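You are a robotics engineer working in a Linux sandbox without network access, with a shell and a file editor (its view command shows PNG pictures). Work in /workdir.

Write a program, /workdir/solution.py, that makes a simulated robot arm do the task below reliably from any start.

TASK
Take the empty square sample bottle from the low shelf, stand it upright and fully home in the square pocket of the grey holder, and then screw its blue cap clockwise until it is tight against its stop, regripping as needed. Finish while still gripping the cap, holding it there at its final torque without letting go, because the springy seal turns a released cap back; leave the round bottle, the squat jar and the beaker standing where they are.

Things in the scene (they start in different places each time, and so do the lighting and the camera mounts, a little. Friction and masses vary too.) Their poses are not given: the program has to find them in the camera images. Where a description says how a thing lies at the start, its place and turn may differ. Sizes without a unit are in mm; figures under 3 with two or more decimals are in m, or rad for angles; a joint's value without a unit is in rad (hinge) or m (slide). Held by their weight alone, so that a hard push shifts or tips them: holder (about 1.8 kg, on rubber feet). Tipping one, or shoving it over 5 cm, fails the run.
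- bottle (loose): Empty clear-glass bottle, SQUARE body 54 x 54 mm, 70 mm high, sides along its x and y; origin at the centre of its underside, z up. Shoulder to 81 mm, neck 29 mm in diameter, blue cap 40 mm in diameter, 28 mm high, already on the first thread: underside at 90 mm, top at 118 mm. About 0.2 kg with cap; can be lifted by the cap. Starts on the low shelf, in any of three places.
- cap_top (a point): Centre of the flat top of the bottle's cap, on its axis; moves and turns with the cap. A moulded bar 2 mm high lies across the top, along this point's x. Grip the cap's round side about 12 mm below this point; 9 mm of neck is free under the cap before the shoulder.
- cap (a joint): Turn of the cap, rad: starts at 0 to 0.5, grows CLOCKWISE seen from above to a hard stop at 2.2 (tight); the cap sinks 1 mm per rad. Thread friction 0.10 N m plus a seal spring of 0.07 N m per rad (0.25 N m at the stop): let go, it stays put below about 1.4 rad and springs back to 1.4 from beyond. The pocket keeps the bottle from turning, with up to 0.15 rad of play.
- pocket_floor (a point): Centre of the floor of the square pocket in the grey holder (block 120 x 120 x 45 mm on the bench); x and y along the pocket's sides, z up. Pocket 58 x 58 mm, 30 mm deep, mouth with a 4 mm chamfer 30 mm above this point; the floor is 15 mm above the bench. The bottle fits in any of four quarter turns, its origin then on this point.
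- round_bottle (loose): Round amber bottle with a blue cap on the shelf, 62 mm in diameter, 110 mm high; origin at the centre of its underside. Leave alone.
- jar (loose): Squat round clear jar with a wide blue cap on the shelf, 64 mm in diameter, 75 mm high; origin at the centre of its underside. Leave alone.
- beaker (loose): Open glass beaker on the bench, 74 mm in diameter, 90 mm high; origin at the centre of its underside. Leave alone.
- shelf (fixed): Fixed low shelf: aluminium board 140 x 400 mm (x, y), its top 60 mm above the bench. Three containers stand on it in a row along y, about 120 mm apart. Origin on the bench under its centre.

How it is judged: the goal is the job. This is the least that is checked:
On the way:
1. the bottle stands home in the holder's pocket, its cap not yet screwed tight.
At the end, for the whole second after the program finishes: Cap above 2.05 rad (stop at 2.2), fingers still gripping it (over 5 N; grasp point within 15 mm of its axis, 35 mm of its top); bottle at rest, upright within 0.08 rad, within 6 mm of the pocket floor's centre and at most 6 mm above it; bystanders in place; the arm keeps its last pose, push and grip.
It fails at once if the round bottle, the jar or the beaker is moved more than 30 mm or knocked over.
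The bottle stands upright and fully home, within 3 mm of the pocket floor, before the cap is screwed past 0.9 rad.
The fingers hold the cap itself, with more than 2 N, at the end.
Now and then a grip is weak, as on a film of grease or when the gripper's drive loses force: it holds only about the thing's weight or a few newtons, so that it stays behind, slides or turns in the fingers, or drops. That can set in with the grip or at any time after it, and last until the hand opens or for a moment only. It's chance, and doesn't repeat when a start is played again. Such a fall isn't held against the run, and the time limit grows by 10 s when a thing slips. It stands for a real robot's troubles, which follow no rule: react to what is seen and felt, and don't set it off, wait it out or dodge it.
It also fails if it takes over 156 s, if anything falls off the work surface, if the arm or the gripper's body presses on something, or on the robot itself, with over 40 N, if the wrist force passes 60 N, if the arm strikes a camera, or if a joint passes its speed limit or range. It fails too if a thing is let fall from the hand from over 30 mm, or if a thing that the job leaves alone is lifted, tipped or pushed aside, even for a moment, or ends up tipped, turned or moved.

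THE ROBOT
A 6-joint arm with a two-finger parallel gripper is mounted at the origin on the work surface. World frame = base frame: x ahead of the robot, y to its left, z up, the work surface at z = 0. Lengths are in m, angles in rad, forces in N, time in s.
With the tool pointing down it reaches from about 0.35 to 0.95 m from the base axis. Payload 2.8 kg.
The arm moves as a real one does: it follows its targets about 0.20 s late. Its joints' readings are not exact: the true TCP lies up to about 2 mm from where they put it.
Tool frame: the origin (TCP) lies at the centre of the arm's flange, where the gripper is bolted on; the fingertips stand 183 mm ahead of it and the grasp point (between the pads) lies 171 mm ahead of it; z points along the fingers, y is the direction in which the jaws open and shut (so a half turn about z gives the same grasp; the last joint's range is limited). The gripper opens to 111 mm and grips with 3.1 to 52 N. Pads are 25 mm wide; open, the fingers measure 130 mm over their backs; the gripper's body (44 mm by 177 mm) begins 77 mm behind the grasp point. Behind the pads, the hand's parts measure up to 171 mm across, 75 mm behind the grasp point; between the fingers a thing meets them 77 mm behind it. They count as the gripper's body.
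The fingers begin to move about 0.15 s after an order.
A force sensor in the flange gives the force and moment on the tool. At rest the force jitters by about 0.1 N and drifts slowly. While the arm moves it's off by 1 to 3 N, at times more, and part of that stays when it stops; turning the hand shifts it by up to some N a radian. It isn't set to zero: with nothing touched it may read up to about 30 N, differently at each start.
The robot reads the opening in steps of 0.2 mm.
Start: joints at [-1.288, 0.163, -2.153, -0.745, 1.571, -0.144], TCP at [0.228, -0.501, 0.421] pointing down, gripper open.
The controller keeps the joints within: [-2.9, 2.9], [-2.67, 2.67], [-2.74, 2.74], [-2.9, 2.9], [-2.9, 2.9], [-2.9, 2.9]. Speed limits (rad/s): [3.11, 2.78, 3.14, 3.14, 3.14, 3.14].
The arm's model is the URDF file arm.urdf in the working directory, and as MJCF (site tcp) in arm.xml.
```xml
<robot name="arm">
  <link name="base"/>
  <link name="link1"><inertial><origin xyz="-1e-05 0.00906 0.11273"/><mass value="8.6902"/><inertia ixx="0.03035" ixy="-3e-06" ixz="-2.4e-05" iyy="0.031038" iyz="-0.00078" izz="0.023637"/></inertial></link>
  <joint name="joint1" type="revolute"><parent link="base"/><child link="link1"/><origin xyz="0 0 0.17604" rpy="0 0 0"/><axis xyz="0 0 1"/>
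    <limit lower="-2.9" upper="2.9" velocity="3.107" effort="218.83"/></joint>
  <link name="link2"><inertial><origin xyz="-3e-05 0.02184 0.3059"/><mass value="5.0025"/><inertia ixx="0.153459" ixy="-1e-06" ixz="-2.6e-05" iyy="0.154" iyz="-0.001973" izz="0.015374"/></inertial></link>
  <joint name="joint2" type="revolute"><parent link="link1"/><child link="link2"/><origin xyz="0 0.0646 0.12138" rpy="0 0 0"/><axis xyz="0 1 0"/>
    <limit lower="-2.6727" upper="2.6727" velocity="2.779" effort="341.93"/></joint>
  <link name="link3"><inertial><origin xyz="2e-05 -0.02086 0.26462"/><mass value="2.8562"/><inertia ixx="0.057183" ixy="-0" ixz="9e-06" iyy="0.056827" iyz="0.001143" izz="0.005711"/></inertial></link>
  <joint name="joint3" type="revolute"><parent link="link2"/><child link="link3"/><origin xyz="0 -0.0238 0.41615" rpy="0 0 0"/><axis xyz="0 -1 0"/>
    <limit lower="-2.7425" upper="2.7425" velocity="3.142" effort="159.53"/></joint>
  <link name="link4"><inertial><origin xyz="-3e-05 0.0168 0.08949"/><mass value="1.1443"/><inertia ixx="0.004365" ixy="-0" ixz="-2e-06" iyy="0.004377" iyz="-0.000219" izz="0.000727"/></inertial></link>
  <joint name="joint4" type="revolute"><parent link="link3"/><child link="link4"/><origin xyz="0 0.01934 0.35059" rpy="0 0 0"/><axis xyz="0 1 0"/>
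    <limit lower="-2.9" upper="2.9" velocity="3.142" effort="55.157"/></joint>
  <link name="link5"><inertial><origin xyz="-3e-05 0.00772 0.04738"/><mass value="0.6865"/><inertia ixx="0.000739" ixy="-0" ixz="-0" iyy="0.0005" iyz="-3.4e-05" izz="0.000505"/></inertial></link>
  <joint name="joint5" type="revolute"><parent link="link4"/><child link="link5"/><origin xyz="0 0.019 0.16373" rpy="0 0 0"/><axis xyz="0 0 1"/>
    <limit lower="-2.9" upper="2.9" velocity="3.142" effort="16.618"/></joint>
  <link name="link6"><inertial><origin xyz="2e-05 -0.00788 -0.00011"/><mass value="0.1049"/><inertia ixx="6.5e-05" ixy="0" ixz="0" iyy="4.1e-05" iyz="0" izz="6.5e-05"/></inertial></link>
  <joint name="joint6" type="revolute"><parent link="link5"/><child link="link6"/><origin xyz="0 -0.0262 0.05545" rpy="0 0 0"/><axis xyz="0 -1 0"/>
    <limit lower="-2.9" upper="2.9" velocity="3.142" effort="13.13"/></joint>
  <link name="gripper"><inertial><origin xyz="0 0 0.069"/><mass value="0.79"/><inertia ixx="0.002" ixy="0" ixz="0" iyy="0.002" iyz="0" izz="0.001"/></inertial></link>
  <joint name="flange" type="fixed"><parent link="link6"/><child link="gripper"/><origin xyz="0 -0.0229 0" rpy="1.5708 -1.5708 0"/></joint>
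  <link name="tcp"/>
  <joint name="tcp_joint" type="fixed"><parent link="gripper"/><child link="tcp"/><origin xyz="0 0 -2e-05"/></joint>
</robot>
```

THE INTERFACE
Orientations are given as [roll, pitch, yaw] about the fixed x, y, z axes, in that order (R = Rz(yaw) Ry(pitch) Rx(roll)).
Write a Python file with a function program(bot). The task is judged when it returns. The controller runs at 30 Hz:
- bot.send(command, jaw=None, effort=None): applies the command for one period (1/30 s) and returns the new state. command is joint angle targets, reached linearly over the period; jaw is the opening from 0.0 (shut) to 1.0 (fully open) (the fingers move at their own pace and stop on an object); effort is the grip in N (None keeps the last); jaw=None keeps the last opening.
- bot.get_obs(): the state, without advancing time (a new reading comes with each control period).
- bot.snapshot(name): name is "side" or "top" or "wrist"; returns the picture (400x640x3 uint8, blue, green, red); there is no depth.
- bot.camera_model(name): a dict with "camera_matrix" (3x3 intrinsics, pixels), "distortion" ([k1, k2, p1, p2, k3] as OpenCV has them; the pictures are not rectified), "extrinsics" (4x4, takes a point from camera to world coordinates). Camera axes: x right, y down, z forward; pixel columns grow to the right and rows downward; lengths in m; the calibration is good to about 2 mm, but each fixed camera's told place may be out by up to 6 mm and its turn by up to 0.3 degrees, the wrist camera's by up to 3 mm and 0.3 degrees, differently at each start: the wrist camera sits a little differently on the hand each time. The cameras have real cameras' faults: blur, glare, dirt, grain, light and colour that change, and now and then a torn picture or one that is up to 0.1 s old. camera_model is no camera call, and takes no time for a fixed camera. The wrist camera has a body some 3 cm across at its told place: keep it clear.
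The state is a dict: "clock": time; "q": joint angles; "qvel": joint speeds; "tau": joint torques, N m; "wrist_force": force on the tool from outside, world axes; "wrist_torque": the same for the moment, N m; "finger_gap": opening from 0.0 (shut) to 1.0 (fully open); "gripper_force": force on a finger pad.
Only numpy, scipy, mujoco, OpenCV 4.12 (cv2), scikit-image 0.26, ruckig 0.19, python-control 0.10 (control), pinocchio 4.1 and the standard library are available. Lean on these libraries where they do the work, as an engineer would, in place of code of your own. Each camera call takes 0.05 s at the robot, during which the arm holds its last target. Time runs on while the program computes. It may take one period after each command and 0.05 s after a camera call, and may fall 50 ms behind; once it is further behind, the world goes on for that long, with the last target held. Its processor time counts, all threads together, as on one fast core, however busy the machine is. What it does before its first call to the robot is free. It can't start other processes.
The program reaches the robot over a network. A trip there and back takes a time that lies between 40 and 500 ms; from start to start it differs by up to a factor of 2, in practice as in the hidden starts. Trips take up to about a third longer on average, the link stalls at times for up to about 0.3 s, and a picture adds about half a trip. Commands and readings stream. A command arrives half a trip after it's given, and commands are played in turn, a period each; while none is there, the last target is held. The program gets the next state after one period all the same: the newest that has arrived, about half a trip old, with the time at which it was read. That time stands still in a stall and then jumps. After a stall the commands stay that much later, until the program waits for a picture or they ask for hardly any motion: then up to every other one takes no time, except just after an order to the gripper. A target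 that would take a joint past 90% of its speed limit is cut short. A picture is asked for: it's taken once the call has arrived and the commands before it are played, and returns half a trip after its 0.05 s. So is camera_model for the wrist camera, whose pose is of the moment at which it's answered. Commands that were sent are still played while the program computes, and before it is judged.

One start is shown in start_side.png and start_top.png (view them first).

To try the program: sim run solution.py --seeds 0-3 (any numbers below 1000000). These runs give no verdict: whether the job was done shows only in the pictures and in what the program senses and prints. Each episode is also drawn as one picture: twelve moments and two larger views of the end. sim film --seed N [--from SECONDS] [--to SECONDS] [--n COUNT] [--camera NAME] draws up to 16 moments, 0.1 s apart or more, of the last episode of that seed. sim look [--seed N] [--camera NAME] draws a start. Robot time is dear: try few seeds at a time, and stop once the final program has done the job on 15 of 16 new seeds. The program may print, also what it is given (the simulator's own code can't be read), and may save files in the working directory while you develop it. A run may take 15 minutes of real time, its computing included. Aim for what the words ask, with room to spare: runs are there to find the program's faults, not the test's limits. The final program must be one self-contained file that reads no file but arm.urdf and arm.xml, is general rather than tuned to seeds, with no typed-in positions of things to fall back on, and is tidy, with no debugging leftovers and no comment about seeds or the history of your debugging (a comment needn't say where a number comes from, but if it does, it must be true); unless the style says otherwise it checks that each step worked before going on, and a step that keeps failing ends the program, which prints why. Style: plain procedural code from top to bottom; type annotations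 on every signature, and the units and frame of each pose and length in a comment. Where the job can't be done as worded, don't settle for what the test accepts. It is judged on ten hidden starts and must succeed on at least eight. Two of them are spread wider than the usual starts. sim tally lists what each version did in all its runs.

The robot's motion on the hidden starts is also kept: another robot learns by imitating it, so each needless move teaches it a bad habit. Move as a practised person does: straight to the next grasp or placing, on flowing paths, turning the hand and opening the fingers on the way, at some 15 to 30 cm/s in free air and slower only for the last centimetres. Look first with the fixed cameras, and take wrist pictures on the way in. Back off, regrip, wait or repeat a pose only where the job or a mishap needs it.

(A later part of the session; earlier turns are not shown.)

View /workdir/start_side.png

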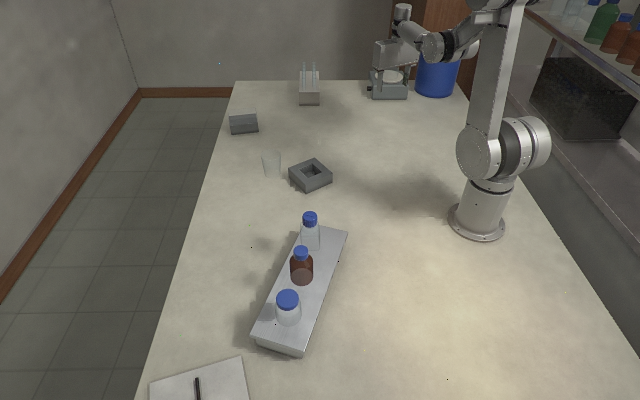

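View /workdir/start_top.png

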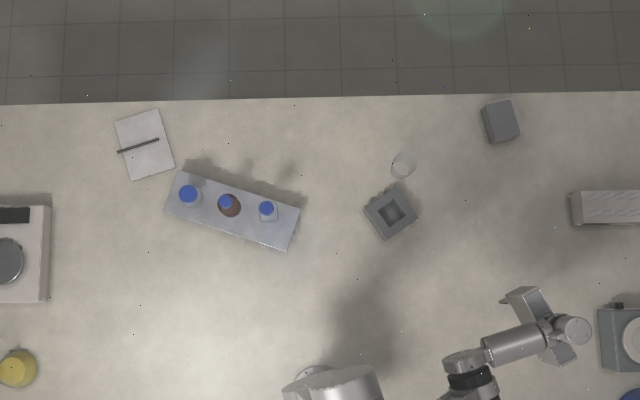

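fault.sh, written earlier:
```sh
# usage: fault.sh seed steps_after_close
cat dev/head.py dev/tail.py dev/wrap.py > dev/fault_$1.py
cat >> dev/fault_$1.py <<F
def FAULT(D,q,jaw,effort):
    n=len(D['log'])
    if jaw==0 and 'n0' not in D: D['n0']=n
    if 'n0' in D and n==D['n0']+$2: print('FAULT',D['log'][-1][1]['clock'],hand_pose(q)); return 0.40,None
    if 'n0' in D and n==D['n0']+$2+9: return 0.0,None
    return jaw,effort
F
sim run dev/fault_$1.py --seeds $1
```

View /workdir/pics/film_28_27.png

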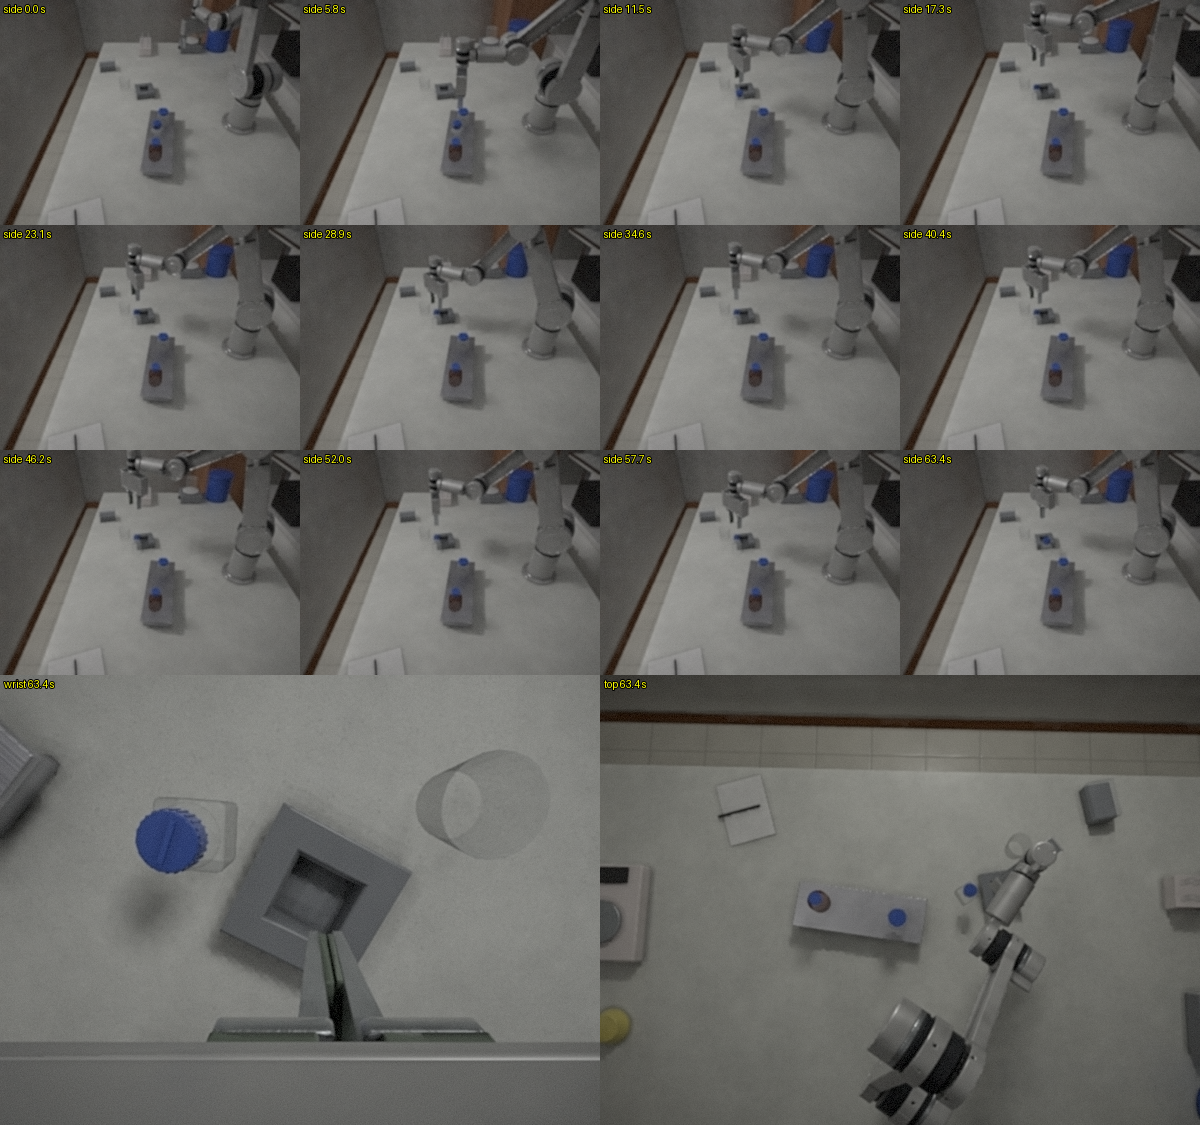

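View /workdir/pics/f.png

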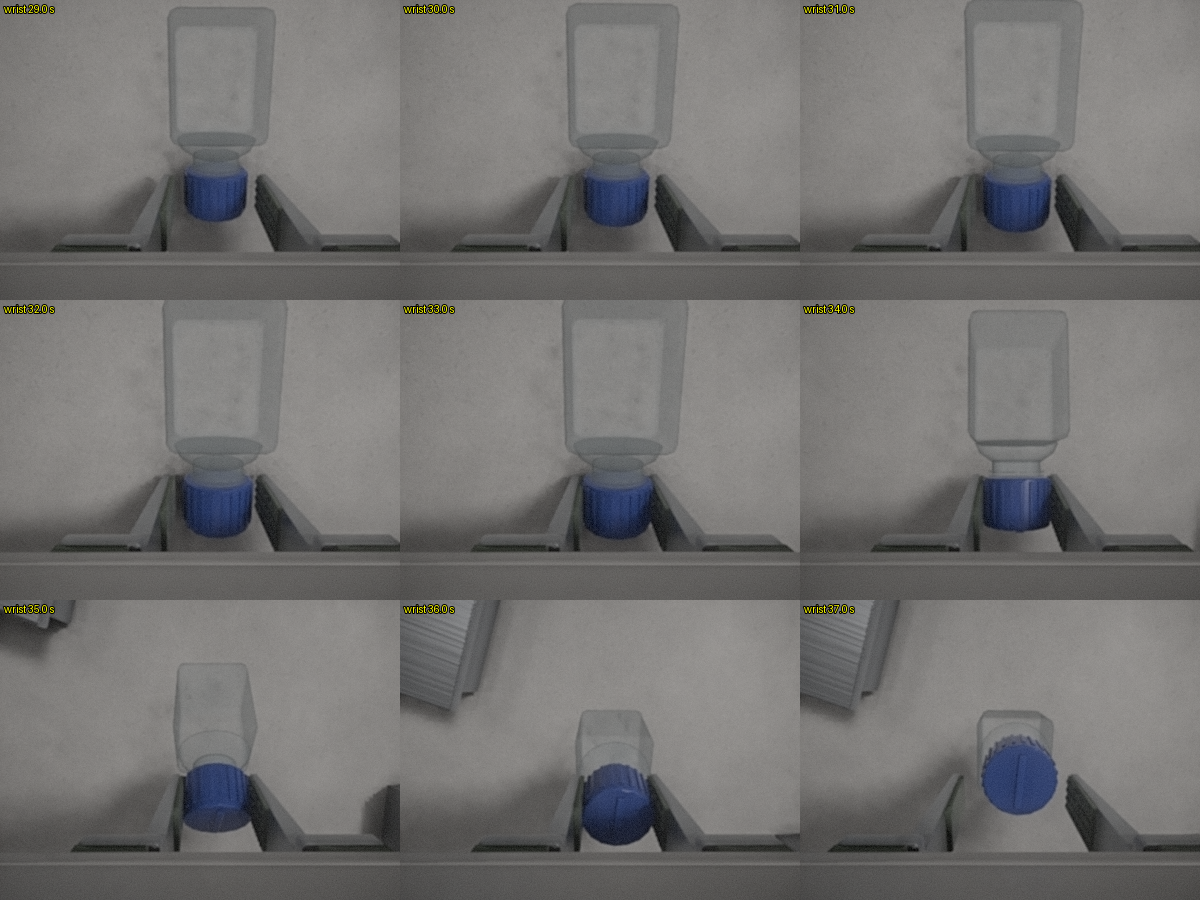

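```bash
cd /workdir; python3 - <<'E'
def rep(a,b):
    global t
    assert a in t,a
    t=t.replace(a,b)
t=open('dev/head.py').read()
t=t[:t.index("def fit_lying")]+'''def fit_fallen(view: View, guess: Array) -> tuple[Array, float, float] | None:
    """If the bottle whose cap is near a guess lies or leans: the cap's centre (m, world frame), the
    heading from base to cap (rad, world frame) and the tilt from upright (rad)."""
    upright, extent = fit_cap(view, guess, 0.05), blue_extent(view, guess, 0.05, 0.14)
    if upright is None or extent is None:
        return None

    def misfit(trial: Array) -> Array:
        rims = cap_rims(trial[:3], rotation(*trial[3:]))
        return (project(view, rims) @ DIRECTIONS).max(axis=0) - extent

    best_score, best = 0.2, None
    for start in np.arange(4) * QUARTER:
        fit = optimize.least_squares(misfit, np.r_[upright[0], start, 1.0], x_scale=[1, 1, 1, 50, 50])
        if np.median(np.abs(fit.fun)) > 0.7 * upright[1] or not 0.3 < fit.x[4] < 2.0:
            continue
        tilt = QUARTER if fit.x[4] > 1.3 else fit.x[4]
        for floor in (0.0, SHELF_TOP):
            cap = at_height(view, fit.x[:3], floor + (rotation(0, tilt) @ EDGE_TO_CAP)[2])
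            for heading in fit.x[3] + np.linspace(-0.15, 0.15, 15):
                score = body_score(view, cap, rotation(heading, tilt))
                if score > best_score and abs(cap[2] - fit.x[2]) < 0.03:
                    best_score, best = score, (cap, heading, tilt)
    print("DBG fallen", best, best_score)
    return best
'''
rep("THREAD_PITCH =","EDGE_TO_CAP = np.array([-BODY_HALF, 0, CAP_MIDDLE])  # bottle's axes, from its base's +x edge\nTHREAD_PITCH =")
open('dev/head.py','w').write(t)
t=open('dev/tail.py').read()
rep("[-BODY_HALF, 0, CAP_MIDDLE]","EDGE_TO_CAP");rep("rotation(heading, QUARTER)","rotation(heading, tilt)");rep("np.linspace(QUARTER, 0, 12)","np.linspace(tilt, 0, 12)")
rep("heading: float, neighbours","heading: float, tilt: float, neighbours");rep("the lying bottle","the fallen bottle");rep("Places in m and the heading from base to cap in rad, world frame.","Places in m, the heading from base to cap and the tilt in rad, world frame.")
rep("lying = fit_lying(wrist_view(arm), guess) if guess[2] < CAP_TOP else None","fallen = fit_fallen(wrist_view(arm), guess)");rep("if lying is None","if fallen is None");rep("*lying","*fallen");rep("lies on its side: standing","has fallen over: standing")
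rep("    for attempt in range(4):\n        if attempt:\n            print(\"The bottle is not","    for attempt in range(5):\n        if attempt:\n            print(\"The bottle is not");rep("in four tries","in five tries")
open('dev/tail.py','w').write(t)
E
cat > dev/t12.py <<'E'
from load import *
for fn,k,g in (('219202459619_1938',2,[.596,-.23,.087]),('219202459619_1938',4,[.596,-.23,.087]),('219202477624_4367',2,[.479,-.095,.047]),('217757324773_1874',2,[.347,-.155,.047]),('217554562141_1874',2,[.575,-.248,.047]),('217527823691_2980',2,[.425,.037,.107]),('216971616451_3202',3,[.513,-.23,.12])):
    D,V=load(f'data/run_{fn}.pkl');fit_fallen(V[k],np.array(g))
print('upright on shelf:')
for fn in sorted(glob.glob('data/run_*')):
    D,V=load(fn);fit_fallen(V[0],np.r_[V[0]['hand'][:2],.164])
E
python3 dev/t12.py; bash dev/fault.sh 27 84 & bash dev/fault.sh 19 28 > /tmp/o; wait; cat /tmp/o
```

```text
DBG fallen (array([ 0.5951, -0.2207,  0.0969]), np.float64(4.764189946683446), np.float64(0.700185663036539)) 0.5695786486433241
DBG fallen (array([ 0.5951, -0.2205,  0.0961]), np.float64(4.752607597715108), np.float64(0.7180259133592818)) 0.6219467635597646
DBG fallen (array([ 0.4781, -0.1033,  0.027 ]), np.float64(0.58364647749364), 1.5707963267948966) 0.21134751108523844
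DBG fallen (array([ 0.3443, -0.1614,  0.027 ]), np.float64(0.6235134637731119), 1.5707963267948966) 0.21653348514379342
DBG fallen (array([ 0.5754, -0.2527,  0.027 ]), np.float64(2.1522877234239943), 1.5707963267948966) 0.3337304778515957
DBG fallen None 0.2
DBG fallen None 0.2
upright on shelf:
DBG fallen None 0.2
DBG fallen None 0.2
DBG fallen None 0.2
DBG fallen None 0.2
DBG fallen None 0.2
DBG fallen None 0.2
DBG fallen None 0.2
DBG fallen None 0.2
DBG fallen None 0.2
DBG fallen None 0.2
DBG fallen None 0.2
DBG fallen None 0.2
DBG fallen None 0.2
seed 27: ran (88.03 s, 2.6 s of it while the program computed)
  peaks (forces smoothed over 0.04 s; joint_speed as a share of its limit): {'wrist_N': 6.06, 'joint_speed': 0.35}
  printed:
    /workdir/data/run_219443890926_1938.pkl
    DBG survey [0.488 0.175] [0.494 0.277 0.449 0.04 ] [ 0.5535 -0.2862  0.1746] 0.5525299906730652 0.544045627117157
    DBG cap (array([0.4828, 0.1772, 0.1659]), 0.2125332796479995) [ 0.0663 -0.0112  0.0179] True
    DBG body [0.4822 0.1771 0.164 ] 2.426007660272118 73.32223678253229 0.30000000000000004 0.30656511612198095
    FAULT 10.7 [ 0.5731 -0.1204  0.216   0.4645]
    The bottle is not home: finding it to take it again.
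    DBG found (1.461362600326538, np.float64(0.5960000000000003), np.float64(-0.23599999999999965), np.float64(0.067))
    DBG fallen (array([ 0.5962, -0.2292,  0.0722]), np.float64(4.300360205275205), np.float64(1.0876426377121744)) 0.5091531104900806
    The bottle has fallen over: standing it up.
    DBG found (1.2239408493041992, np.float64(0.6080000000000003), np.float64(-0.20599999999999963), np.float64(0.027))
    DBG fallen (array([ 0.6096, -0.1999,  0.027 ]), np.float64(4.300260273437003), 1.5707963267948966) 0.6434979410788605
    The bottle has fallen over: standing it up.
    DBG found (1.5940406322479248, np.float64(0.6320000000000003), np.float64(-0.15799999999999959), np.float64(0.027))
    DBG fallen (array([ 0.6312, -0.1521,  0.027 ]), np.float64(4.309884443812367), 1.5707963267948966) 0.6565319979777412
    The bottle has fallen over: standing it up.
    Stopped: the fallen bottle does not stand up.
    END 0.0 [-0.0123 -0.0271  0.0176]
seed 27 drawn, picture: /workdir/pics/film_30_27.png
1 run
seed 19: ran (36.3 s, 1.18 s of it while the program computed)
  peaks (forces smoothed over 0.04 s; joint_speed as a share of its limit): {'wrist_N': 16.31, 'joint_speed': 0.35}
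  printed:
    /workdir/data/run_219444011064_2942.pkl
    DBG survey [0.575 0.154] [0.635 0.241 0.515 0.04 ] [ 0.5464 -0.1809  1.0472] 0.48632320761680603 0.6279458403587341
    DBG cap (array([0.5695, 0.1483, 0.1625]), 0.3078103151834881) [ 0.0672 -0.0077  0.0189] True
    DBG body [0.57   0.1485 0.164 ] 2.4609142453120048 76.76022127613813 0.28 0.44902728447002843
    FAULT 9.1083 [0.57   0.1485 0.166  0.2303]
    The bottle is not home: finding it to take it again.
    DBG found (1.2505745887756348, np.float64(0.6170000000000004), np.float64(0.11500000000000066), np.float64(0.167))
    DBG fallen None 0.2
    DBG cap (array([0.6173, 0.1214, 0.1679]), 0.27417455553379) [ 0.0672 -0.0077  0.0189] True
    DBG body [0.616  0.1211 0.164 ] 2.199114857512855 32.84996257393102 0.22 0.4058818624332625
    DBG over [0.0003 0.0008 0.0019] 0.6287235532245461 [-0.0011  0.     -0.0375] 0.5109462356247856
    DBG short 0.0008346136778394353
    The bottle is home in the pocket.
    DBG screw 2.151955465282287 2.0644040354907176 2.055 0.11254862814191774 [ 0.     -0.0013  0.0005]
    DBG final [-0.0008 -0.002   0.003 ] 0.5248152140616043 2.3536010752322314 54.905627263414246
    The cap is tight and held against its stop with 0.48 N m to spare.
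    END 22.99971252679825 [-0.0142  0.0074  0.0024]
seed 19 drawn, picture: /workdir/pics/film_31_19.png
1 run
```

```bash
cd /workdir; python3 dev/show.py data/run_219443890926_1938.pkl; p=$(sim film --seed 27 --from 53 --to 58.5 --n 12 --camera wrist | grep -o '/workdir.*png'); cp $p pics/f.png
```

View /workdir/pics/f.png

View /workdir/pics/p.png

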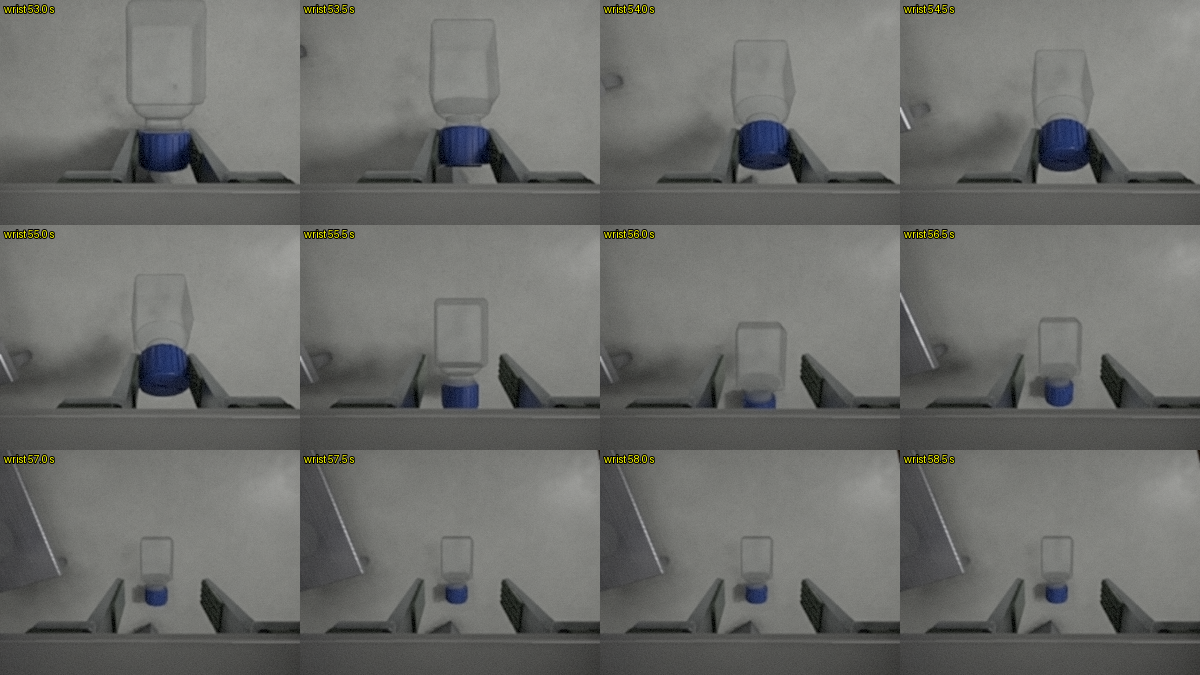

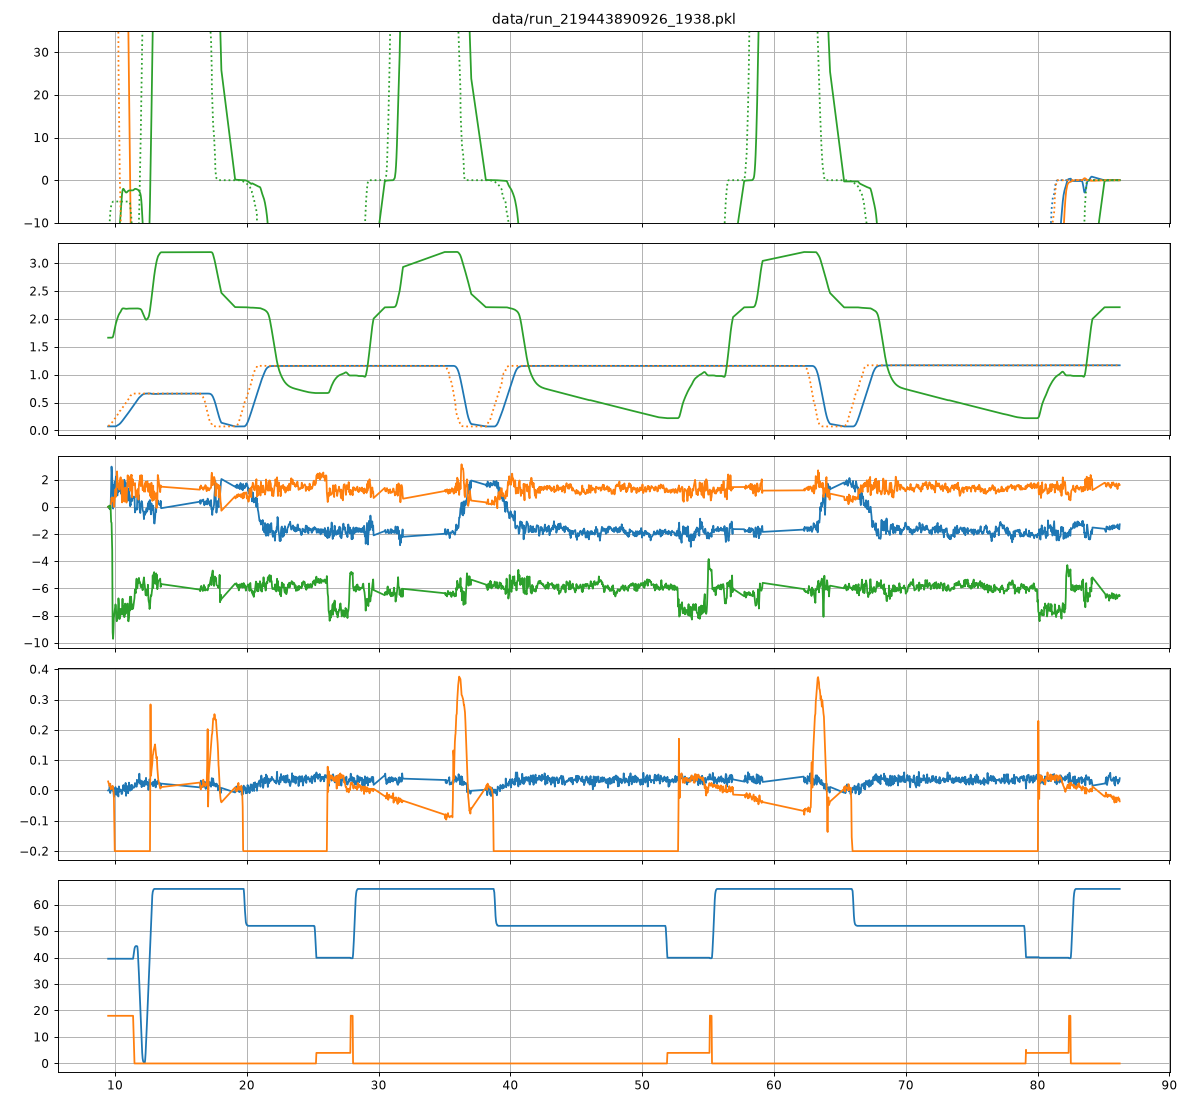

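```bash
cd /workdir; python3 - <<'E'
def rep(a,b):
    global t
    assert a in t,a
    t=t.replace(a,b)
t=open('dev/head.py').read()
rep("PIVOT_GRIP = 4.0","PIVOT_GRIP = 3.2");rep("best_score, best = 0.2, None","best_score, best = 0.12, None");rep("np.linspace(-0.15, 0.15, 15)","np.linspace(-0.24, 0.24, 25)")
open('dev/head.py','w').write(t)
t=open('dev/tail.py').read()
rep("        move(arm, [raised(pose, -0.006) for pose in arc[1:]], lambda heights: 0.08)\n","""        # Staying a little inside the arc keeps the base's edge pressed on the bench.
        dips = np.interp(np.arange(12), [0, 8, 11], [0.005, 0.012, 0.008])
        move(arm, [raised(pose, -dip) for pose, dip in zip(arc, dips)][1:], lambda heights: 0.05)
""")
rep("effort: float = CARRY_GRIP","effort: float | None = None")
open('dev/tail.py','w').write(t)
E
bash dev/fault.sh 27 84; cat dev/head.py dev/tail.py | grep -v 'print("DBG' > solution.py; cat solution.py | sed -n '1,75p;/^# -* motion/,$p' | head -c 29000; awk 'length>100' solution.py | wc -l
```

```text
seed 27: ran (88.83 s, 2.67 s of it while the program computed)
  peaks (forces smoothed over 0.04 s; joint_speed as a share of its limit): {'wrist_N': 8.19, 'joint_speed': 0.44}
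  printed:
    /workdir/data/run_219688006358_1938.pkl
    DBG survey [0.488 0.175] [0.494 0.277 0.449 0.04 ] [ 0.5535 -0.2862  0.1746] 0.5525299906730652 0.544045627117157
    DBG cap (array([0.4828, 0.1772, 0.1659]), 0.2125332796479995) [ 0.0663 -0.0112  0.0179] True
    DBG body [0.4822 0.1771 0.164 ] 2.426007660272118 73.32223678253229 0.30000000000000004 0.30656511612198095
    FAULT 10.7 [ 0.5731 -0.1204  0.216   0.4645]
    The bottle is not home: finding it to take it again.
    DBG found (1.461362600326538, np.float64(0.5960000000000003), np.float64(-0.23599999999999965), np.float64(0.067))
    DBG fallen (array([ 0.5962, -0.2291,  0.0719]), np.float64(4.299067070697596), np.float64(1.0921350003857113)) 0.5253658012060296
    The bottle has fallen over: standing it up.
    DBG found (1.094027042388916, np.float64(0.6080000000000003), np.float64(-0.1879999999999996), np.float64(0.047))
    DBG fallen (array([ 0.6106, -0.1968,  0.027 ]), np.float64(1.250547358435589), 1.5707963267948966) 0.17911049005160173
    The bottle has fallen over: standing it up.
    DBG found (1.6204413175582886, np.float64(0.6050000000000004), np.float64(-0.20299999999999963), np.float64(0.027))
    DBG fallen (array([ 0.6035, -0.1998,  0.027 ]), np.float64(0.5181865235531061), 1.5707963267948966) 0.32779471592972387
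    The bottle has fallen over: standing it up.
    Stopped: the fallen bottle does not stand up.
    END 0.0 [-0.0026 -0.0091 -0.019 ]
seed 27 drawn, picture: /workdir/pics/film_32_27.png
1 run
"""Stand the square sample bottle in the holder's pocket and screw its cap tight.

Lengths are in m, angles in rad, forces in N, torques in N m and times in s.
World frame: the robot's base, z up from the bench. Tool frame: the flange,
z along the fingers, y along the jaws' travel.
A hand pose is [x, y, z, yaw] in the world frame: the place of the grasp point
and the heading of the tool's x axis, with the fingers pointing down.
"""
from typing import Any, Callable

import cv2
import numpy as np
import pinocchio as pin
from scipy import interpolate, ndimage, optimize

Array = np.ndarray
View = dict[str, Any]  # a camera model together with the maps made from one picture
Arm = dict[str, Any]  # the robot, its last target and its newest state

# The things, in m. Heights are above the bench unless said otherwise.
SHELF_TOP = 0.060
HOLDER_TOP = 0.045
HOLDER_HALF = 0.060
POCKET_FLOOR = 0.015
MOUTH_HALF = 0.032
BODY_HALF = 0.027
BODY_TOP = 0.070  # above the bottle's underside
CAP_TOP = 0.118  # above the bottle's underside
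CAP_HEIGHT = 0.028
CAP_RADIUS = 0.020
CAP_MIDDLE = CAP_TOP - CAP_HEIGHT / 2  # above the bottle's underside
GRIP_HEIGHT = CAP_TOP - 0.012  # above the bottle's underside
EDGE_TO_CAP = np.array([-BODY_HALF, 0, CAP_MIDDLE])  # bottle's axes, from its base's +x edge
THREAD_PITCH = 0.001  # m per rad
CAP_STOP = 2.2  # rad, clockwise from the bottle's x axis
POCKET_PLAY = 0.075  # rad that the bottle can turn to either side in the pocket
QUARTER = np.pi / 2

# The robot.
PERIOD = 1 / 30  # s
GRASP_REACH = 0.171  # m along tool z
JAW_SPAN = 0.111  # m
# Outline of the +y finger as the wrist camera sees it: m, tool frame, y from the pad's face.
FINGER_EDGES = np.array([
    [[-0.0112, 0.0, 0.1450], [-0.0112, 0.0, 0.1805]],
    [[-0.0112, 0.0, 0.1805], [0.0112, 0.0, 0.1805]],
    [[0.0107, 0.0025, 0.1830], [0.0107, 0.0075, 0.1830]],
    [[0.0107, 0.0075, 0.1830], [0.0107, 0.0145, 0.1450]]])
# Corners of a solid around the +y finger when it is on the cap: m, tool frame.
FINGER_SOLID = np.array([[x, y, z] for x in (-0.014, 0.014) for y, z in
                         ((0.018, 0.185), (0.030, 0.185), (0.018, 0.1), (0.046, 0.1))])
NEAREST_REACH = 0.39  # m from the base's axis at which the elbow's limit is met, low over the bench
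FREE_SPEED = 0.28  # m/s
ACCELERATION = 0.6  # m/s^2
TURN_RADIUS = 0.2  # m of travel that take as long as a turn of one rad
CARRY_GRIP = 18.0  # N; on the pocket's rim the cap slides in the pads before the wrist is overloaded
SCREW_GRIP = 23.0  # N; at its stop the cap slips in the pads before the holder is dragged round
BASE_OFFSET = -0.0018  # m along tool x from a held bottle's cap to its base, as seen from the wrist
PIVOT_GRIP = 3.2  # N; light enough for the cap to swivel between the pads
PUSH = 6.0  # N that keep the bottle on the pocket's floor while its cap is turned
CLEAR_GAP = 0.066  # m between the pads as they pass over the cap
HOVER = 0.055  # m from the grip up to where the wrist camera looks at the bottle
MODEL = pin.buildModelFromUrdf("arm.urdf")
MODEL_DATA = MODEL.createData()
TCP = MODEL.getFrameId("tcp")

# Unit vectors all round the image plane, as columns.
DIRECTIONS = np.array([np.cos(np.arange(36) * np.pi / 18), np.sin(np.arange(36) * np.pi / 18)])

# The part of the bench in front of the arm that is searched: m, world frame.
CELL = 0.003
BENCH = np.stack(np.meshgrid(np.arange(0.2, 0.96, CELL), np.arange(-0.68, 0.68, CELL),
                             indexing="ij"), axis=-1)


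# ---------------------------------------------------------------- motion

def connect(bot: Any) -> Arm:
    """The arm's record, with the wrist camera's told mount (4x4, camera to tool frame)."""
    state = bot.get_obs()
    camera = bot.camera_model("wrist")
    joints = np.array(state["q"])
    return {"bot": bot, "state": state, "joints": joints, "pose": hand_pose(joints), "order": {},
            "camera": camera, "mount": np.linalg.inv(tool_frame(joints)) @ camera["extrinsics"],
            "calibrated": False}


def order_jaws(arm: Arm, gap: float, effort: float | None = None) -> None:
    """Have the next command set the opening (m) and the grip (N)."""
    arm["order"] = {"jaw": gap / JAW_SPAN, "effort": effort}


def step(arm: Arm, pose: Array) -> None:
    """Command a hand pose for one period."""
    arm["pose"], arm["joints"] = pose, solve_joints(pose, arm["joints"])
    arm["state"] = arm["bot"].send(arm["joints"], **arm["order"])
    arm["order"] = {}


def hold(arm: Arm, seconds: float, until: Callable[[], bool] | None = None) -> bool:
    """Keep the hand where it is; True if `until` came true in that time."""
    for _ in range(round(seconds / PERIOD)):
        step(arm, arm["pose"])
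        if until and until():
            return True
    return False


def curve(corners: list[Array]) -> Array:
    """Hand poses along a smooth path from the first corner to the last, rounding the others."""
    degree = min(2, len(corners) - 1)
    knots = np.pad(np.linspace(0, 1, len(corners) - degree + 1), degree, mode="edge")
    return interpolate.BSpline(knots, np.array(corners), degree)(np.linspace(0, 1, 400))


def move(arm: Arm, corners: list[Array], speed_at: Callable[[Array], Any] | None = None,
         until: Callable[[], bool] | None = None) -> bool:
    """Move through hand poses in one sweep; True if `until` cut it short.
    `speed_at` gives the speed limit (m/s) at heights of the grasp point (m, world frame)."""
    path = curve([arm["pose"], *corners])
    strides = np.diff(path, axis=0) * [1, 1, 1, TURN_RADIUS]
    lengths = np.linalg.norm(strides, axis=1) + 1e-9
    travel = np.r_[0, lengths.cumsum()]
    bend = np.linalg.norm(np.diff(strides / lengths[:, None], axis=0), axis=1) / lengths[1:]
    limit = np.minimum(np.r_[0, np.sqrt(ACCELERATION / (bend + 1e-6)), 0],
                       speed_at(path[:, 2]) if speed_at else FREE_SPEED)
    limit = np.minimum(limit, 0.03 + 4.0 * (travel[-1] - travel))  # a soft arrival
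    gain = 2 * ACCELERATION * travel
    speed = np.sqrt(np.abs(np.minimum(
        np.minimum.accumulate(limit ** 2 - gain) + gain,
        np.minimum.accumulate((limit ** 2 + gain)[::-1])[::-1] - gain)))
    times = np.r_[0, (2 * lengths / (speed[1:] + speed[:-1])).cumsum()]
    ticks = np.arange(-PERIOD, times[-1] + 3 * PERIOD, PERIOD)
    poses = np.column_stack([np.interp(ticks, times, column) for column in path.T])
    for pose in ndimage.uniform_filter1d(poses, 5, axis=0, mode="nearest"):
        stride = pose - arm["pose"]
        step(arm, pose)
        if until and until():
            count = int(np.linalg.norm(stride * [1, 1, 1, TURN_RADIUS]) / 0.0015)
            for share in np.linspace(1, 0, count + 2)[1:-1]:  # brake
                step(arm, arm["pose"] + share * stride)
            return True
    return False


def raised(pose: Array, rise: float) -> Array:
    """A hand pose this much (m) higher."""
    return pose + [0, 0, rise, 0]


def has_cap(arm: Arm) -> bool:
    """Whether the jaws stand as far apart as the cap is wide."""
    return abs(arm["state"]["finger_gap"] * JAW_SPAN - 2 * CAP_RADIUS) < 0.003


def close_on_cap(arm: Arm, effort: float) -> bool:
    """Shut the jaws with this grip (N); True once they press on the cap."""
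    order_jaws(arm, 0.0, effort)
    return hold(arm, 1.8, lambda: has_cap(arm) and arm["state"]["gripper_force"] > 0.6 * effort)


def fixed_views(bot: Any) -> list[View]:
    """Fresh views from the top and the side camera."""
    return [make_view(bot.camera_model(name), bot.snapshot(name)) for name in ("top", "side")]


def wrist_view(arm: Arm) -> View:
    """A wrist picture once the arm is still; open fingers in it calibrate the camera's mount."""
    hold(arm, 0.35)
    picture = arm["bot"].snapshot("wrist")
    arm["state"] = state = arm["bot"].get_obs()
    tool = tool_frame(state["q"])
    view = make_view({**arm["camera"], "extrinsics": tool @ arm["mount"]}, picture)
    if not arm["calibrated"] and state["finger_gap"] > 0.99:
        shift, score = fit_mount(view, tool, JAW_SPAN)
        if score > 0.33 and np.abs(shift).max() < 0.005:
            arm["mount"][:3, 3] += shift
            arm["calibrated"] = True
            view["extrinsics"] = tool @ arm["mount"]
    return view


# ---------------------------------------------------------------- the job's steps

def survey(bot: Any) -> tuple[Array, Array, Array]:
    """The bottle's [x, y], its neighbours' and the holder's [x, y, yaw]; m and rad, world frame."""
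    for _ in range(4):
        top, side = fixed_views(bot)
        bottle, neighbours, cap_score = find_containers(top, side)
        holder, holder_score = find_holder(top, side, [bottle, *neighbours])
        if cap_score > 0.2 and holder_score > 0.25:
            return bottle, neighbours, holder
    raise RuntimeError("the fixed cameras do not show the three caps and the holder")


def go_above(arm: Arm, place: Array, yaw: float) -> None:
    """Sweep over the containers, round the robot's base, to look at [x, y] (m, world frame)."""
    hover = np.r_[place, SHELF_TOP + GRIP_HEIGHT + HOVER, yaw]
    halfway = (arm["pose"] + raised(hover, 0.03)) / 2
    halfway[:2] *= max(1.0, min(0.45, np.hypot(*place)) / np.hypot(*halfway[:2]))
    move(arm, [halfway, raised(hover, 0.03), hover])


def standing_on(cap: Array, holder: Array) -> float:
    """The height (m) of what the bottle stands on, from a rough place of its cap (world frame)."""
    off_pocket = np.linalg.norm(cap[:2] - holder[:2])
    floors = ((POCKET_FLOOR, HOLDER_TOP) if off_pocket < 0.015 else
              (HOLDER_TOP,) if off_pocket < 0.075 else (0.0, SHELF_TOP))
    return min(floors, key=lambda floor: abs(floor + CAP_MIDDLE - cap[2]))


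def inspect_bottle(arm: Arm, guess: Array, holder: Array) -> tuple[Array, float, float]:
    """From above the bottle: its cap's centre (m, world frame), the heading of the cap's bar
    (rad, world frame) and the cap's turn (rad)."""
    best_score, best = -1.0, None
    for attempt in range(3):
        if attempt:  # another angle takes glare or dirt off the bottle
            move(arm, [arm["pose"] + [0, 0.02, 0, 0.3]])
        view = wrist_view(arm)
        found = fit_cap(view, guess, 0.04)
        if found is None:
            continue
        centre, misfit = found
        cap = at_height(view, centre, standing_on(centre, holder) + CAP_MIDDLE)
        bar, clearness = fit_bar(view, cap)
        if misfit > 2.5 or abs(cap[2] - centre[2]) > 0.02 or clearness < 4:
            continue
        turn, score = fit_turn(view, cap, bar)
        if score > best_score:
            best_score, best = score, (cap, bar, turn)
        if score > 0.12:
            break
    if best is None:
        raise RuntimeError("the wrist camera does not show the square bottle standing upright")
    return best


def grasp(arm: Arm, cap: Array) -> bool:
    """Come down around the cap centred here (m, world frame) and grip it; True if it is held."""
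    grip = np.r_[cap[:2], cap[2] - CAP_MIDDLE + GRIP_HEIGHT, arm["pose"][3]]
    order_jaws(arm, CLEAR_GAP)
    move(arm, [raised(grip, 0.7 * HOVER), raised(grip, 0.3 * HOVER), grip])
    return close_on_cap(arm, CARRY_GRIP)


def carry_route(start: Array, goal: Array, neighbours: Array) -> list[Array]:
    """Hand poses that take the bottle past its neighbours (m, world frame), or else over them."""
    def route(height: float, swerve: float, first: float, second: float) -> list[Array]:
        line = goal - start
        aside = swerve * np.r_[-line[1], line[0], 0, 0] / (np.hypot(*line[:2]) + 1e-9)
        high = [start, start + first * line + aside, start + second * line + aside, goal]
        high = [np.r_[pose[:2], height + GRIP_HEIGHT, pose[3]] for pose in high]
        return [raised(start, 0.015), *high, raised(goal, 0.005), goal]

    low, high = 0.110, 0.190  # m, the bottle's underside clears the beaker, or the round bottle
    wanted = np.minimum(0.095, np.linalg.norm(neighbours - start[:2], axis=1) - 0.003)
    nearest = min(0.41, np.hypot(*start[:2]) - 0.01, np.hypot(*goal[:2]) - 0.01)  # m from the base
    best_length, best = np.inf, route(high, 0.0, 0.03, 0.9)
    for swerve in np.linspace(-0.15, 0.15, 13):
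        for first, second in ((0.3, 0.75), (0.15, 0.75), (0.02, 0.75), (0.15, 0.5), (0.02, 0.5)):
            corners = route(low, swerve, first, second)
            path = curve([start, *corners])[:, :2]
            length = np.linalg.norm(np.diff(path, axis=0), axis=1).sum()
            room = np.linalg.norm(path[:, None] - neighbours, axis=2).min(axis=0)
            clear = np.all(room >= wanted) and np.linalg.norm(path, axis=1).min() > nearest
            if clear and length < best_length - 0.002:
                best_length, best = length, corners
    return best


def screwing_yaw(holder: Array) -> float:
    """A hand yaw (rad, world frame) at the holder that leaves the last joint the whole thread."""
    return float(np.arctan2(holder[1], holder[0])) + 0.55


def carry(arm: Arm, body_yaw: float, holder: Array, neighbours: Array) -> bool:
    """Bring the bottle over the pocket and square to it; True if it is still in the hand."""
    wanted = screwing_yaw(holder)
    yaw = wanted + wrap(arm["pose"][3] + holder[2] - body_yaw - wanted, QUARTER)
    # Stop 3 mm short: the first joint sticks for a moment if the last correction reverses it.
< truncated lines 303-316 >
...s wrench with nothing touched."""
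    return ((tool_wrench(arm) - free) @ tool_frame(arm["state"]["q"])[:3, :3].T).ravel()


def lower_until_touch(arm: Arm, entry: Array, home: Array, free: Array,
                      top_speed: float) -> float | None:
    """Lower the bottle, first over the hand pose `entry` and then on to `home`, at no more than
    `top_speed` (m/s). Gives how far (m) above home it met something, or None if it slipped.
    `free` is the wrench with nothing touched."""
    pushes = [0.0]

    def touched() -> bool:
        pushes.append(load(arm, free)[2])
        near = hand_pose(arm["state"]["q"])[2] < home[2] + 0.003
        return min(pushes[-2:]) > (3.5 if near else 9.0) or not has_cap(arm)

    def speed_at(heights: Array) -> Array:
        # Slow just past the rim and at the floor: a touch is only felt most of a second later.
        return np.minimum(top_speed, np.interp(
            heights - home[2], [0.001, 0.008, 0.017, 0.021, 0.027, 0.032, 0.050],
            [0.003, 0.025, 0.025, 0.010, 0.010, 0.020, 0.050]))

    rise = arm["pose"][2] - home[2]
    corners = [raised(entry, 0.85 * rise), raised(entry, 0.55 * rise), raised(entry, 0.35 * rise),
               raised(home, 0.1 * rise), raised(home, -0.010)]
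    if not move(arm, corners, speed_at, touched) or not has_cap(arm):
        return None
    return float(hand_pose(arm["state"]["q"])[2] - home[2])


def ease_off(arm: Arm, pose: Array, free: Array) -> Array:
    """Back up to a hand pose; gives the level unit vector (world axes) away from what was hit."""
    loads = []
    for target in [*np.linspace(arm["pose"], pose, 5)[1:], *[pose] * 45]:
        step(arm, target)
        loads.append(load(arm, free))
        if len(loads) > 4 and loads[-1][2] < 3.0:
            break
    force, moment = np.split(np.mean(loads, axis=0), 2)
    about_base = moment - np.cross([0, 0, -GRASP_REACH - GRIP_HEIGHT], force)
    away = np.cross(about_base, [0, 0, 1])
    return away / (np.linalg.norm(away) + 1e-9)


def aim(arm: Arm, turn: float, holder: Array) -> tuple[Array, Array, Array] | None:
    """Look at the held bottle over the pocket. Gives the hand poses that put its base and its cap
    on the pocket's axis, and the [x, y, yaw] that the bottle will have in the pocket (m and rad,
    world frame); None if the picture is no good."""
    view = wrist_view(arm)
    tool, hand = tool_frame(arm["state"]["q"]), hand_pose(arm["state"]["q"])
    expected = hand[:3] + [0, 0, CAP_MIDDLE - GRIP_HEIGHT]
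    found = fit_cap(view, expected, 0.025)
    if found is None or not has_cap(arm):
        return None
    centre, misfit = found
    slid = misfit < 1.2 and abs(centre[2] - expected[2]) > 0.005
    cap = centre if slid else at_height(view, centre, expected[2])
    body_yaw = fit_bar(view, cap)[0] + turn
    view = without(view, cap_rims(cap, 1.15 * np.eye(3)), transform(tool, FINGER_SOLID),
                   transform(tool, FINGER_SOLID * [1, -1, 1]))
    pocket, score = fit_holder(view, holder, 0.02)
    if score < 0.25:
        return None
    skew = wrap(pocket[2] - body_yaw, QUARTER)
    spin = rotation(skew)
    home = np.r_[np.r_[pocket[:2], POCKET_FLOOR + CAP_MIDDLE] - spin @ (cap - hand[:3]),
                 arm["pose"][3] + skew]
    entry = home - np.r_[BASE_OFFSET * spin @ tool[:3, 0], 0]
    return entry, home, np.r_[pocket[:2], body_yaw + skew]


def put_back(arm: Arm, grip: Array, neighbours: Array) -> None:
    """Stand the bottle where it was taken from with the hand pose `grip`."""
    free = tool_wrench(arm)
    route = carry_route(arm["pose"], raised(grip, 0.02), neighbours)
    if not move(arm, route, until=lambda: not has_cap(arm)):
        short = lower_until_touch(arm, grip, grip, free, 0.008)
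        if short is not None:
            step(arm, raised(grip, short))


def release(arm: Arm) -> None:
    """Open the jaws until they are clear of the cap."""
    order_jaws(arm, CLEAR_GAP)
    hold(arm, 1.5, lambda: not has_cap(arm))


def regrip(arm: Arm, seat: Array, back: float, effort: float) -> Array:
    """Let the bottle settle at its seat (m, world frame), turn the hand back by `back` (rad) and
    grip the cap afresh with `effort` (N). Gives the wrench read while nothing was touched."""
    release(arm)
    move(arm, [np.r_[seat[:2], POCKET_FLOOR + GRIP_HEIGHT - 0.001, arm["pose"][3] + back]])
    hold(arm, 1.0, lambda: abs(arm["state"]["q"][5] - arm["joints"][5]) < 0.4)
    free = tool_wrench(arm)
    if not close_on_cap(arm, effort):
        print("The new grip is weak.")
    return free


def insert(arm: Arm, turn: float, holder: Array, grip: Array,
           neighbours: Array) -> tuple[Array, Array] | None:
    """From just above the pocket, seat the bottle. Gives its [x, y, yaw] there (m and rad, world
    frame) and the free wrench; None if it slipped, or had to be put back at the hand pose `grip`."""
    aimed = None
    for _ in range(3):
        if aimed is None and has_cap(arm):
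            aimed = aim(arm, turn, holder)
    if aimed is not None:
        entry, home, seat = aimed
        free = tool_wrench(arm)
        for catches in range(3):
            short = lower_until_touch(arm, entry, home, free, 0.008 if catches else FREE_SPEED)
            if short is None:
                return None
            if short < 0.012:
                step(arm, raised(home, short))  # takes back the push that the link's delay added
                if catches or abs(short) > 0.004:
                    free = regrip(arm, seat, 0.0, SCREW_GRIP)
                return seat, free
            print("The bottle caught in the pocket's mouth: shifting it off that edge.")
            shift = np.r_[0.0025 * ease_off(arm, raised(entry, max(short + 0.004, 0.033)), free), 0]
            entry = entry + shift
            step(arm, arm["pose"] + shift)
    if has_cap(arm):
        print("The bottle does not go in: standing it down for a fresh look and grip.")
        put_back(arm, grip, neighbours)
    return None


def find_again(arm: Arm, neighbours: Array) -> Array:
    """Let go, rise over where the slip was felt and look with every camera; gives the cap's
    centre (m, world frame)."""
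    lookout = np.r_[hand_pose(arm["state"]["q"])[:2], 0.32, arm["pose"][3]]
    release(arm)
    move(arm, [raised(arm["pose"], lookout[2] - arm["pose"][2]), lookout])
    for attempt in range(3):
        if attempt:
            move(arm, [arm["pose"] + [0, 0.03, 0.03, -0.6]])
        views = [wrist_view(arm), *fixed_views(arm["bot"])]
        found = []
        for height in np.arange(BODY_HALF, SHELF_TOP + CAP_TOP, 0.02):
            scores = sum(cv2.dilate(cap_scores(v, height, CAP_RADIUS), np.ones((3, 3))) for v in views)
            place, score = best_place(scores, list(neighbours))
            found.append((score, *place, height))
        if max(found)[0] > 0.7:  # more than one camera can give
            return np.array(max(found)[1:])
    raise RuntimeError("the bottle slipped and cannot be found again")


def stand_up(arm: Arm, cap: Array, heading: float, tilt: float, neighbours: Array) -> Array:
    """Pinch the cap of the fallen bottle and swing it up about the edge of its base; gives the
    cap's new centre. Places in m, the heading from base to cap and the tilt in rad, world frame."""
    yaw = arm["pose"][3] + wrap(heading - arm["pose"][3], np.pi)
    edge = cap - rotation(heading, tilt) @ EDGE_TO_CAP
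    arc = [np.r_[edge + rotation(heading, pitch) @ EDGE_TO_CAP, yaw]
           for pitch in np.linspace(tilt, 0, 12)]
    for pose in arc:
        beside = np.abs((neighbours - pose[:2]) @ rotation(yaw)[:2, :2])  # m along tool x and y
        blocked = pose[2] < 0.1 and np.all(beside < [0.06, 0.125], axis=1).any()
        if blocked or np.hypot(*pose[:2]) < NEAREST_REACH:
            raise RuntimeError("the bottle has fallen over where the hand cannot get at it")
    pinch, free = raised(arc[0], -0.005), tool_wrench(arm)
    above = raised(pinch, arm["pose"][2] - pinch[2])
    order_jaws(arm, 2 * CAP_RADIUS + 0.012)
    if move(arm, [above, raised(above, -0.02), pinch],  # slowly where shelf or holder could be met
            lambda heights: np.interp(heights, [0.075, 0.14], [0.006, 0.15]),
            lambda: load(arm, free)[2] > 5.0):
        move(arm, [above])
        raise RuntimeError("something is in the way of the fallen bottle's cap")
    if close_on_cap(arm, PIVOT_GRIP):
        # Staying a little inside the arc keeps the base's edge pressed on the bench.
        dips = np.interp(np.arange(12), [0, 8, 11], [0.005, 0.012, 0.008])
        move(arm, [raised(pose, -dip) for pose, dip in zip(arc, dips)][1:], lambda heights: 0.05)
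        hold(arm, 0.3)
    release(arm)
    move(arm, [raised(arm["pose"], above[2] - arm["pose"][2])])
    return arc[-1][:3]


def recover(arm: Arm, holder: Array, neighbours: Array) -> Array:
    """Get back above the bottle after a slip, standing it up if it fell over; gives the rough
    centre of its cap (m, world frame)."""
    for _ in range(3):
        guess = find_again(arm, neighbours)
        if np.hypot(*guess[:2]) < NEAREST_REACH:
            raise RuntimeError("the bottle has fallen too near the robot's base to be reached")
        go_above(arm, guess[:2], screwing_yaw(holder))
        fallen = fit_fallen(wrist_view(arm), guess)
        if fallen is None:
            return guess
        print("The bottle has fallen over: standing it up.")
        guess = stand_up(arm, *fallen, neighbours)
        standing = fit_cap(wrist_view(arm), guess, 0.04)
        if standing is not None and abs(standing[0][2] - guess[2]) < 0.02:
            return standing[0]
    raise RuntimeError("the fallen bottle does not stand up")


def screw(arm: Arm, axis: Array, turn: float, free: Array) -> float | None:
    """Turn the cap, now at `turn` (rad), clockwise about the upright axis at [x, y] (m, world
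    frame), following the thread down. Gives the torque read (N m) just before the stop, or None if
    no stop was felt. The reading drifts as the hand turns, so only steps in it count."""
    start, lever = arm["pose"], np.r_[arm["pose"][:2] - axis, 0.0]
    expected = CAP_STOP + POCKET_PLAY - turn
    most = min(expected + 0.35, MODEL.upperPositionLimit[5] - 0.05 - arm["joints"][5])
    travel, rate, give = 0.0, 0.0, np.zeros(3)  # rad, rad/s, and m in world axes
    readings = {}  # by time: the hand's turn (rad) and the torque (N m)
    while travel < most and has_cap(arm) and arm["state"]["gripper_force"] > 0.4 * CARRY_GRIP:
        rate = min(rate + 2.5 * PERIOD, float(np.clip(3.0 * (expected - travel), 0.1, 1.1)))
        travel += rate * PERIOD
        force = load(arm, free)[:3] - [0, 0, PUSH]
        force -= np.clip(force, [-7, -7, -2], [7, 7, 4])  # N that need no giving way
        give += np.clip(8e-5 * force, -0.002, 0.002) * PERIOD
        place = np.r_[axis, start[2] - THREAD_PITCH * travel] + give
        step(arm, np.r_[place + rotation(-travel) @ lever, start[3] - travel])

        turned = wrap(start[3] - hand_pose(arm["state"]["q"])[3], 2 * np.pi)
        readings[arm["state"]["clock"]] = turned, load(arm, free)[5]
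        angles, torques = np.array(list(readings.values())).T
        earlier = torques[angles < turned - 0.1][-4:]
        if len(earlier) and turned > min(0.4, expected):  # past the step as the thread takes hold
            rise = np.median(torques[-3:]) - np.median(earlier)
            if rise > 0.17:
                return float(np.median(earlier))
            if rise < -0.09:
                break
    return None


def read_turn(arm: Arm, seat: Array) -> float:
    """How far (rad) the cap's bar stands clockwise of the seat's heading, seen from the wrist.
    The cap's height in the same picture confirms that the bottle is down in the pocket."""
    expected = np.r_[seat[:2], POCKET_FLOOR + CAP_MIDDLE - 0.002]  # m, world frame
    for _ in range(4):
        view = wrist_view(arm)
        found = fit_cap(view, expected, 0.025)
        if found is not None:
            bar, clearness = fit_bar(view, at_height(view, found[0], expected[2]))
            if clearness > 4 and found[0][2] < expected[2] + 0.012:
                return CAP_STOP / 2 + wrap(seat[2] - bar - CAP_STOP / 2, np.pi)
    raise RuntimeError("the wrist camera does not show the cap and its bar where they belong")


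def tighten(arm: Arm, seat: Array, turn: float, free: Array) -> None:
    """Screw the cap until it is both seen and felt to be at its stop, regripping if it slips."""
    order_jaws(arm, 0.0, SCREW_GRIP)
    for attempt in range(5):
        if attempt:
            print("The cap is not held at its stop: regripping.")
            needed = CAP_STOP - min(read_turn(arm, seat), 1.2) + 0.6  # rad of the last joint's range
            back = max(0.0, arm["joints"][5] + needed - MODEL.upperPositionLimit[5])
            free = regrip(arm, seat, back, SCREW_GRIP + 3 * attempt)
            turn = read_turn(arm, seat)
        before_stop = screw(arm, seat[:2], turn, free)
        if before_stop is None:
            continue
        seen_tight = read_turn(arm, seat) > CAP_STOP
        pressing = load(arm, free)[5] - before_stop  # N m
        if seen_tight and pressing > 0.08 and has_cap(arm):
            print(f"The cap is tight and held against its stop with {pressing:.2f} N m to spare.")
            return
    raise RuntimeError("the cap does not come tight")


def do_job(bot: Any) -> None:
    """Find, fetch and seat the bottle, again if it slips, and then tighten its cap."""
    arm = connect(bot)
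    place, neighbours, holder = survey(bot)
    guess = np.r_[place, SHELF_TOP + CAP_MIDDLE]  # m, world frame: the cap's centre
    go_above(arm, place, screwing_yaw(holder))
    for attempt in range(5):
        if attempt:
            print("The bottle is not home: finding it to take it again.")
            guess = recover(arm, holder, neighbours)
        cap, bar, turn = inspect_bottle(arm, guess, holder)
        if not attempt:  # what the fixed cameras are off by here, they are off by nearby too
            holder[:2] += cap[:2] - place
            neighbours += cap[:2] - place
        free = tool_wrench(arm)
        if not grasp(arm, cap):
            continue
        grip = arm["pose"]
        if standing_on(cap, holder) == POCKET_FLOOR:
            seated = np.r_[cap[:2], bar + turn + wrap(holder[2] - bar - turn, QUARTER)], free
        elif carry(arm, bar + turn, holder, neighbours):
            seated = insert(arm, turn, holder, grip, neighbours)
        else:
            continue
        if seated is not None:
            print("The bottle is home in the pocket.")
            tighten(arm, seated[0], turn, seated[1])
            return
    raise RuntimeError("the bottle could not be seated in five tries")


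def program(bot: Any) -> None:
    """Do the job, or print why it could not be done."""
    cv2.setNumThreads(1)
    t8
```

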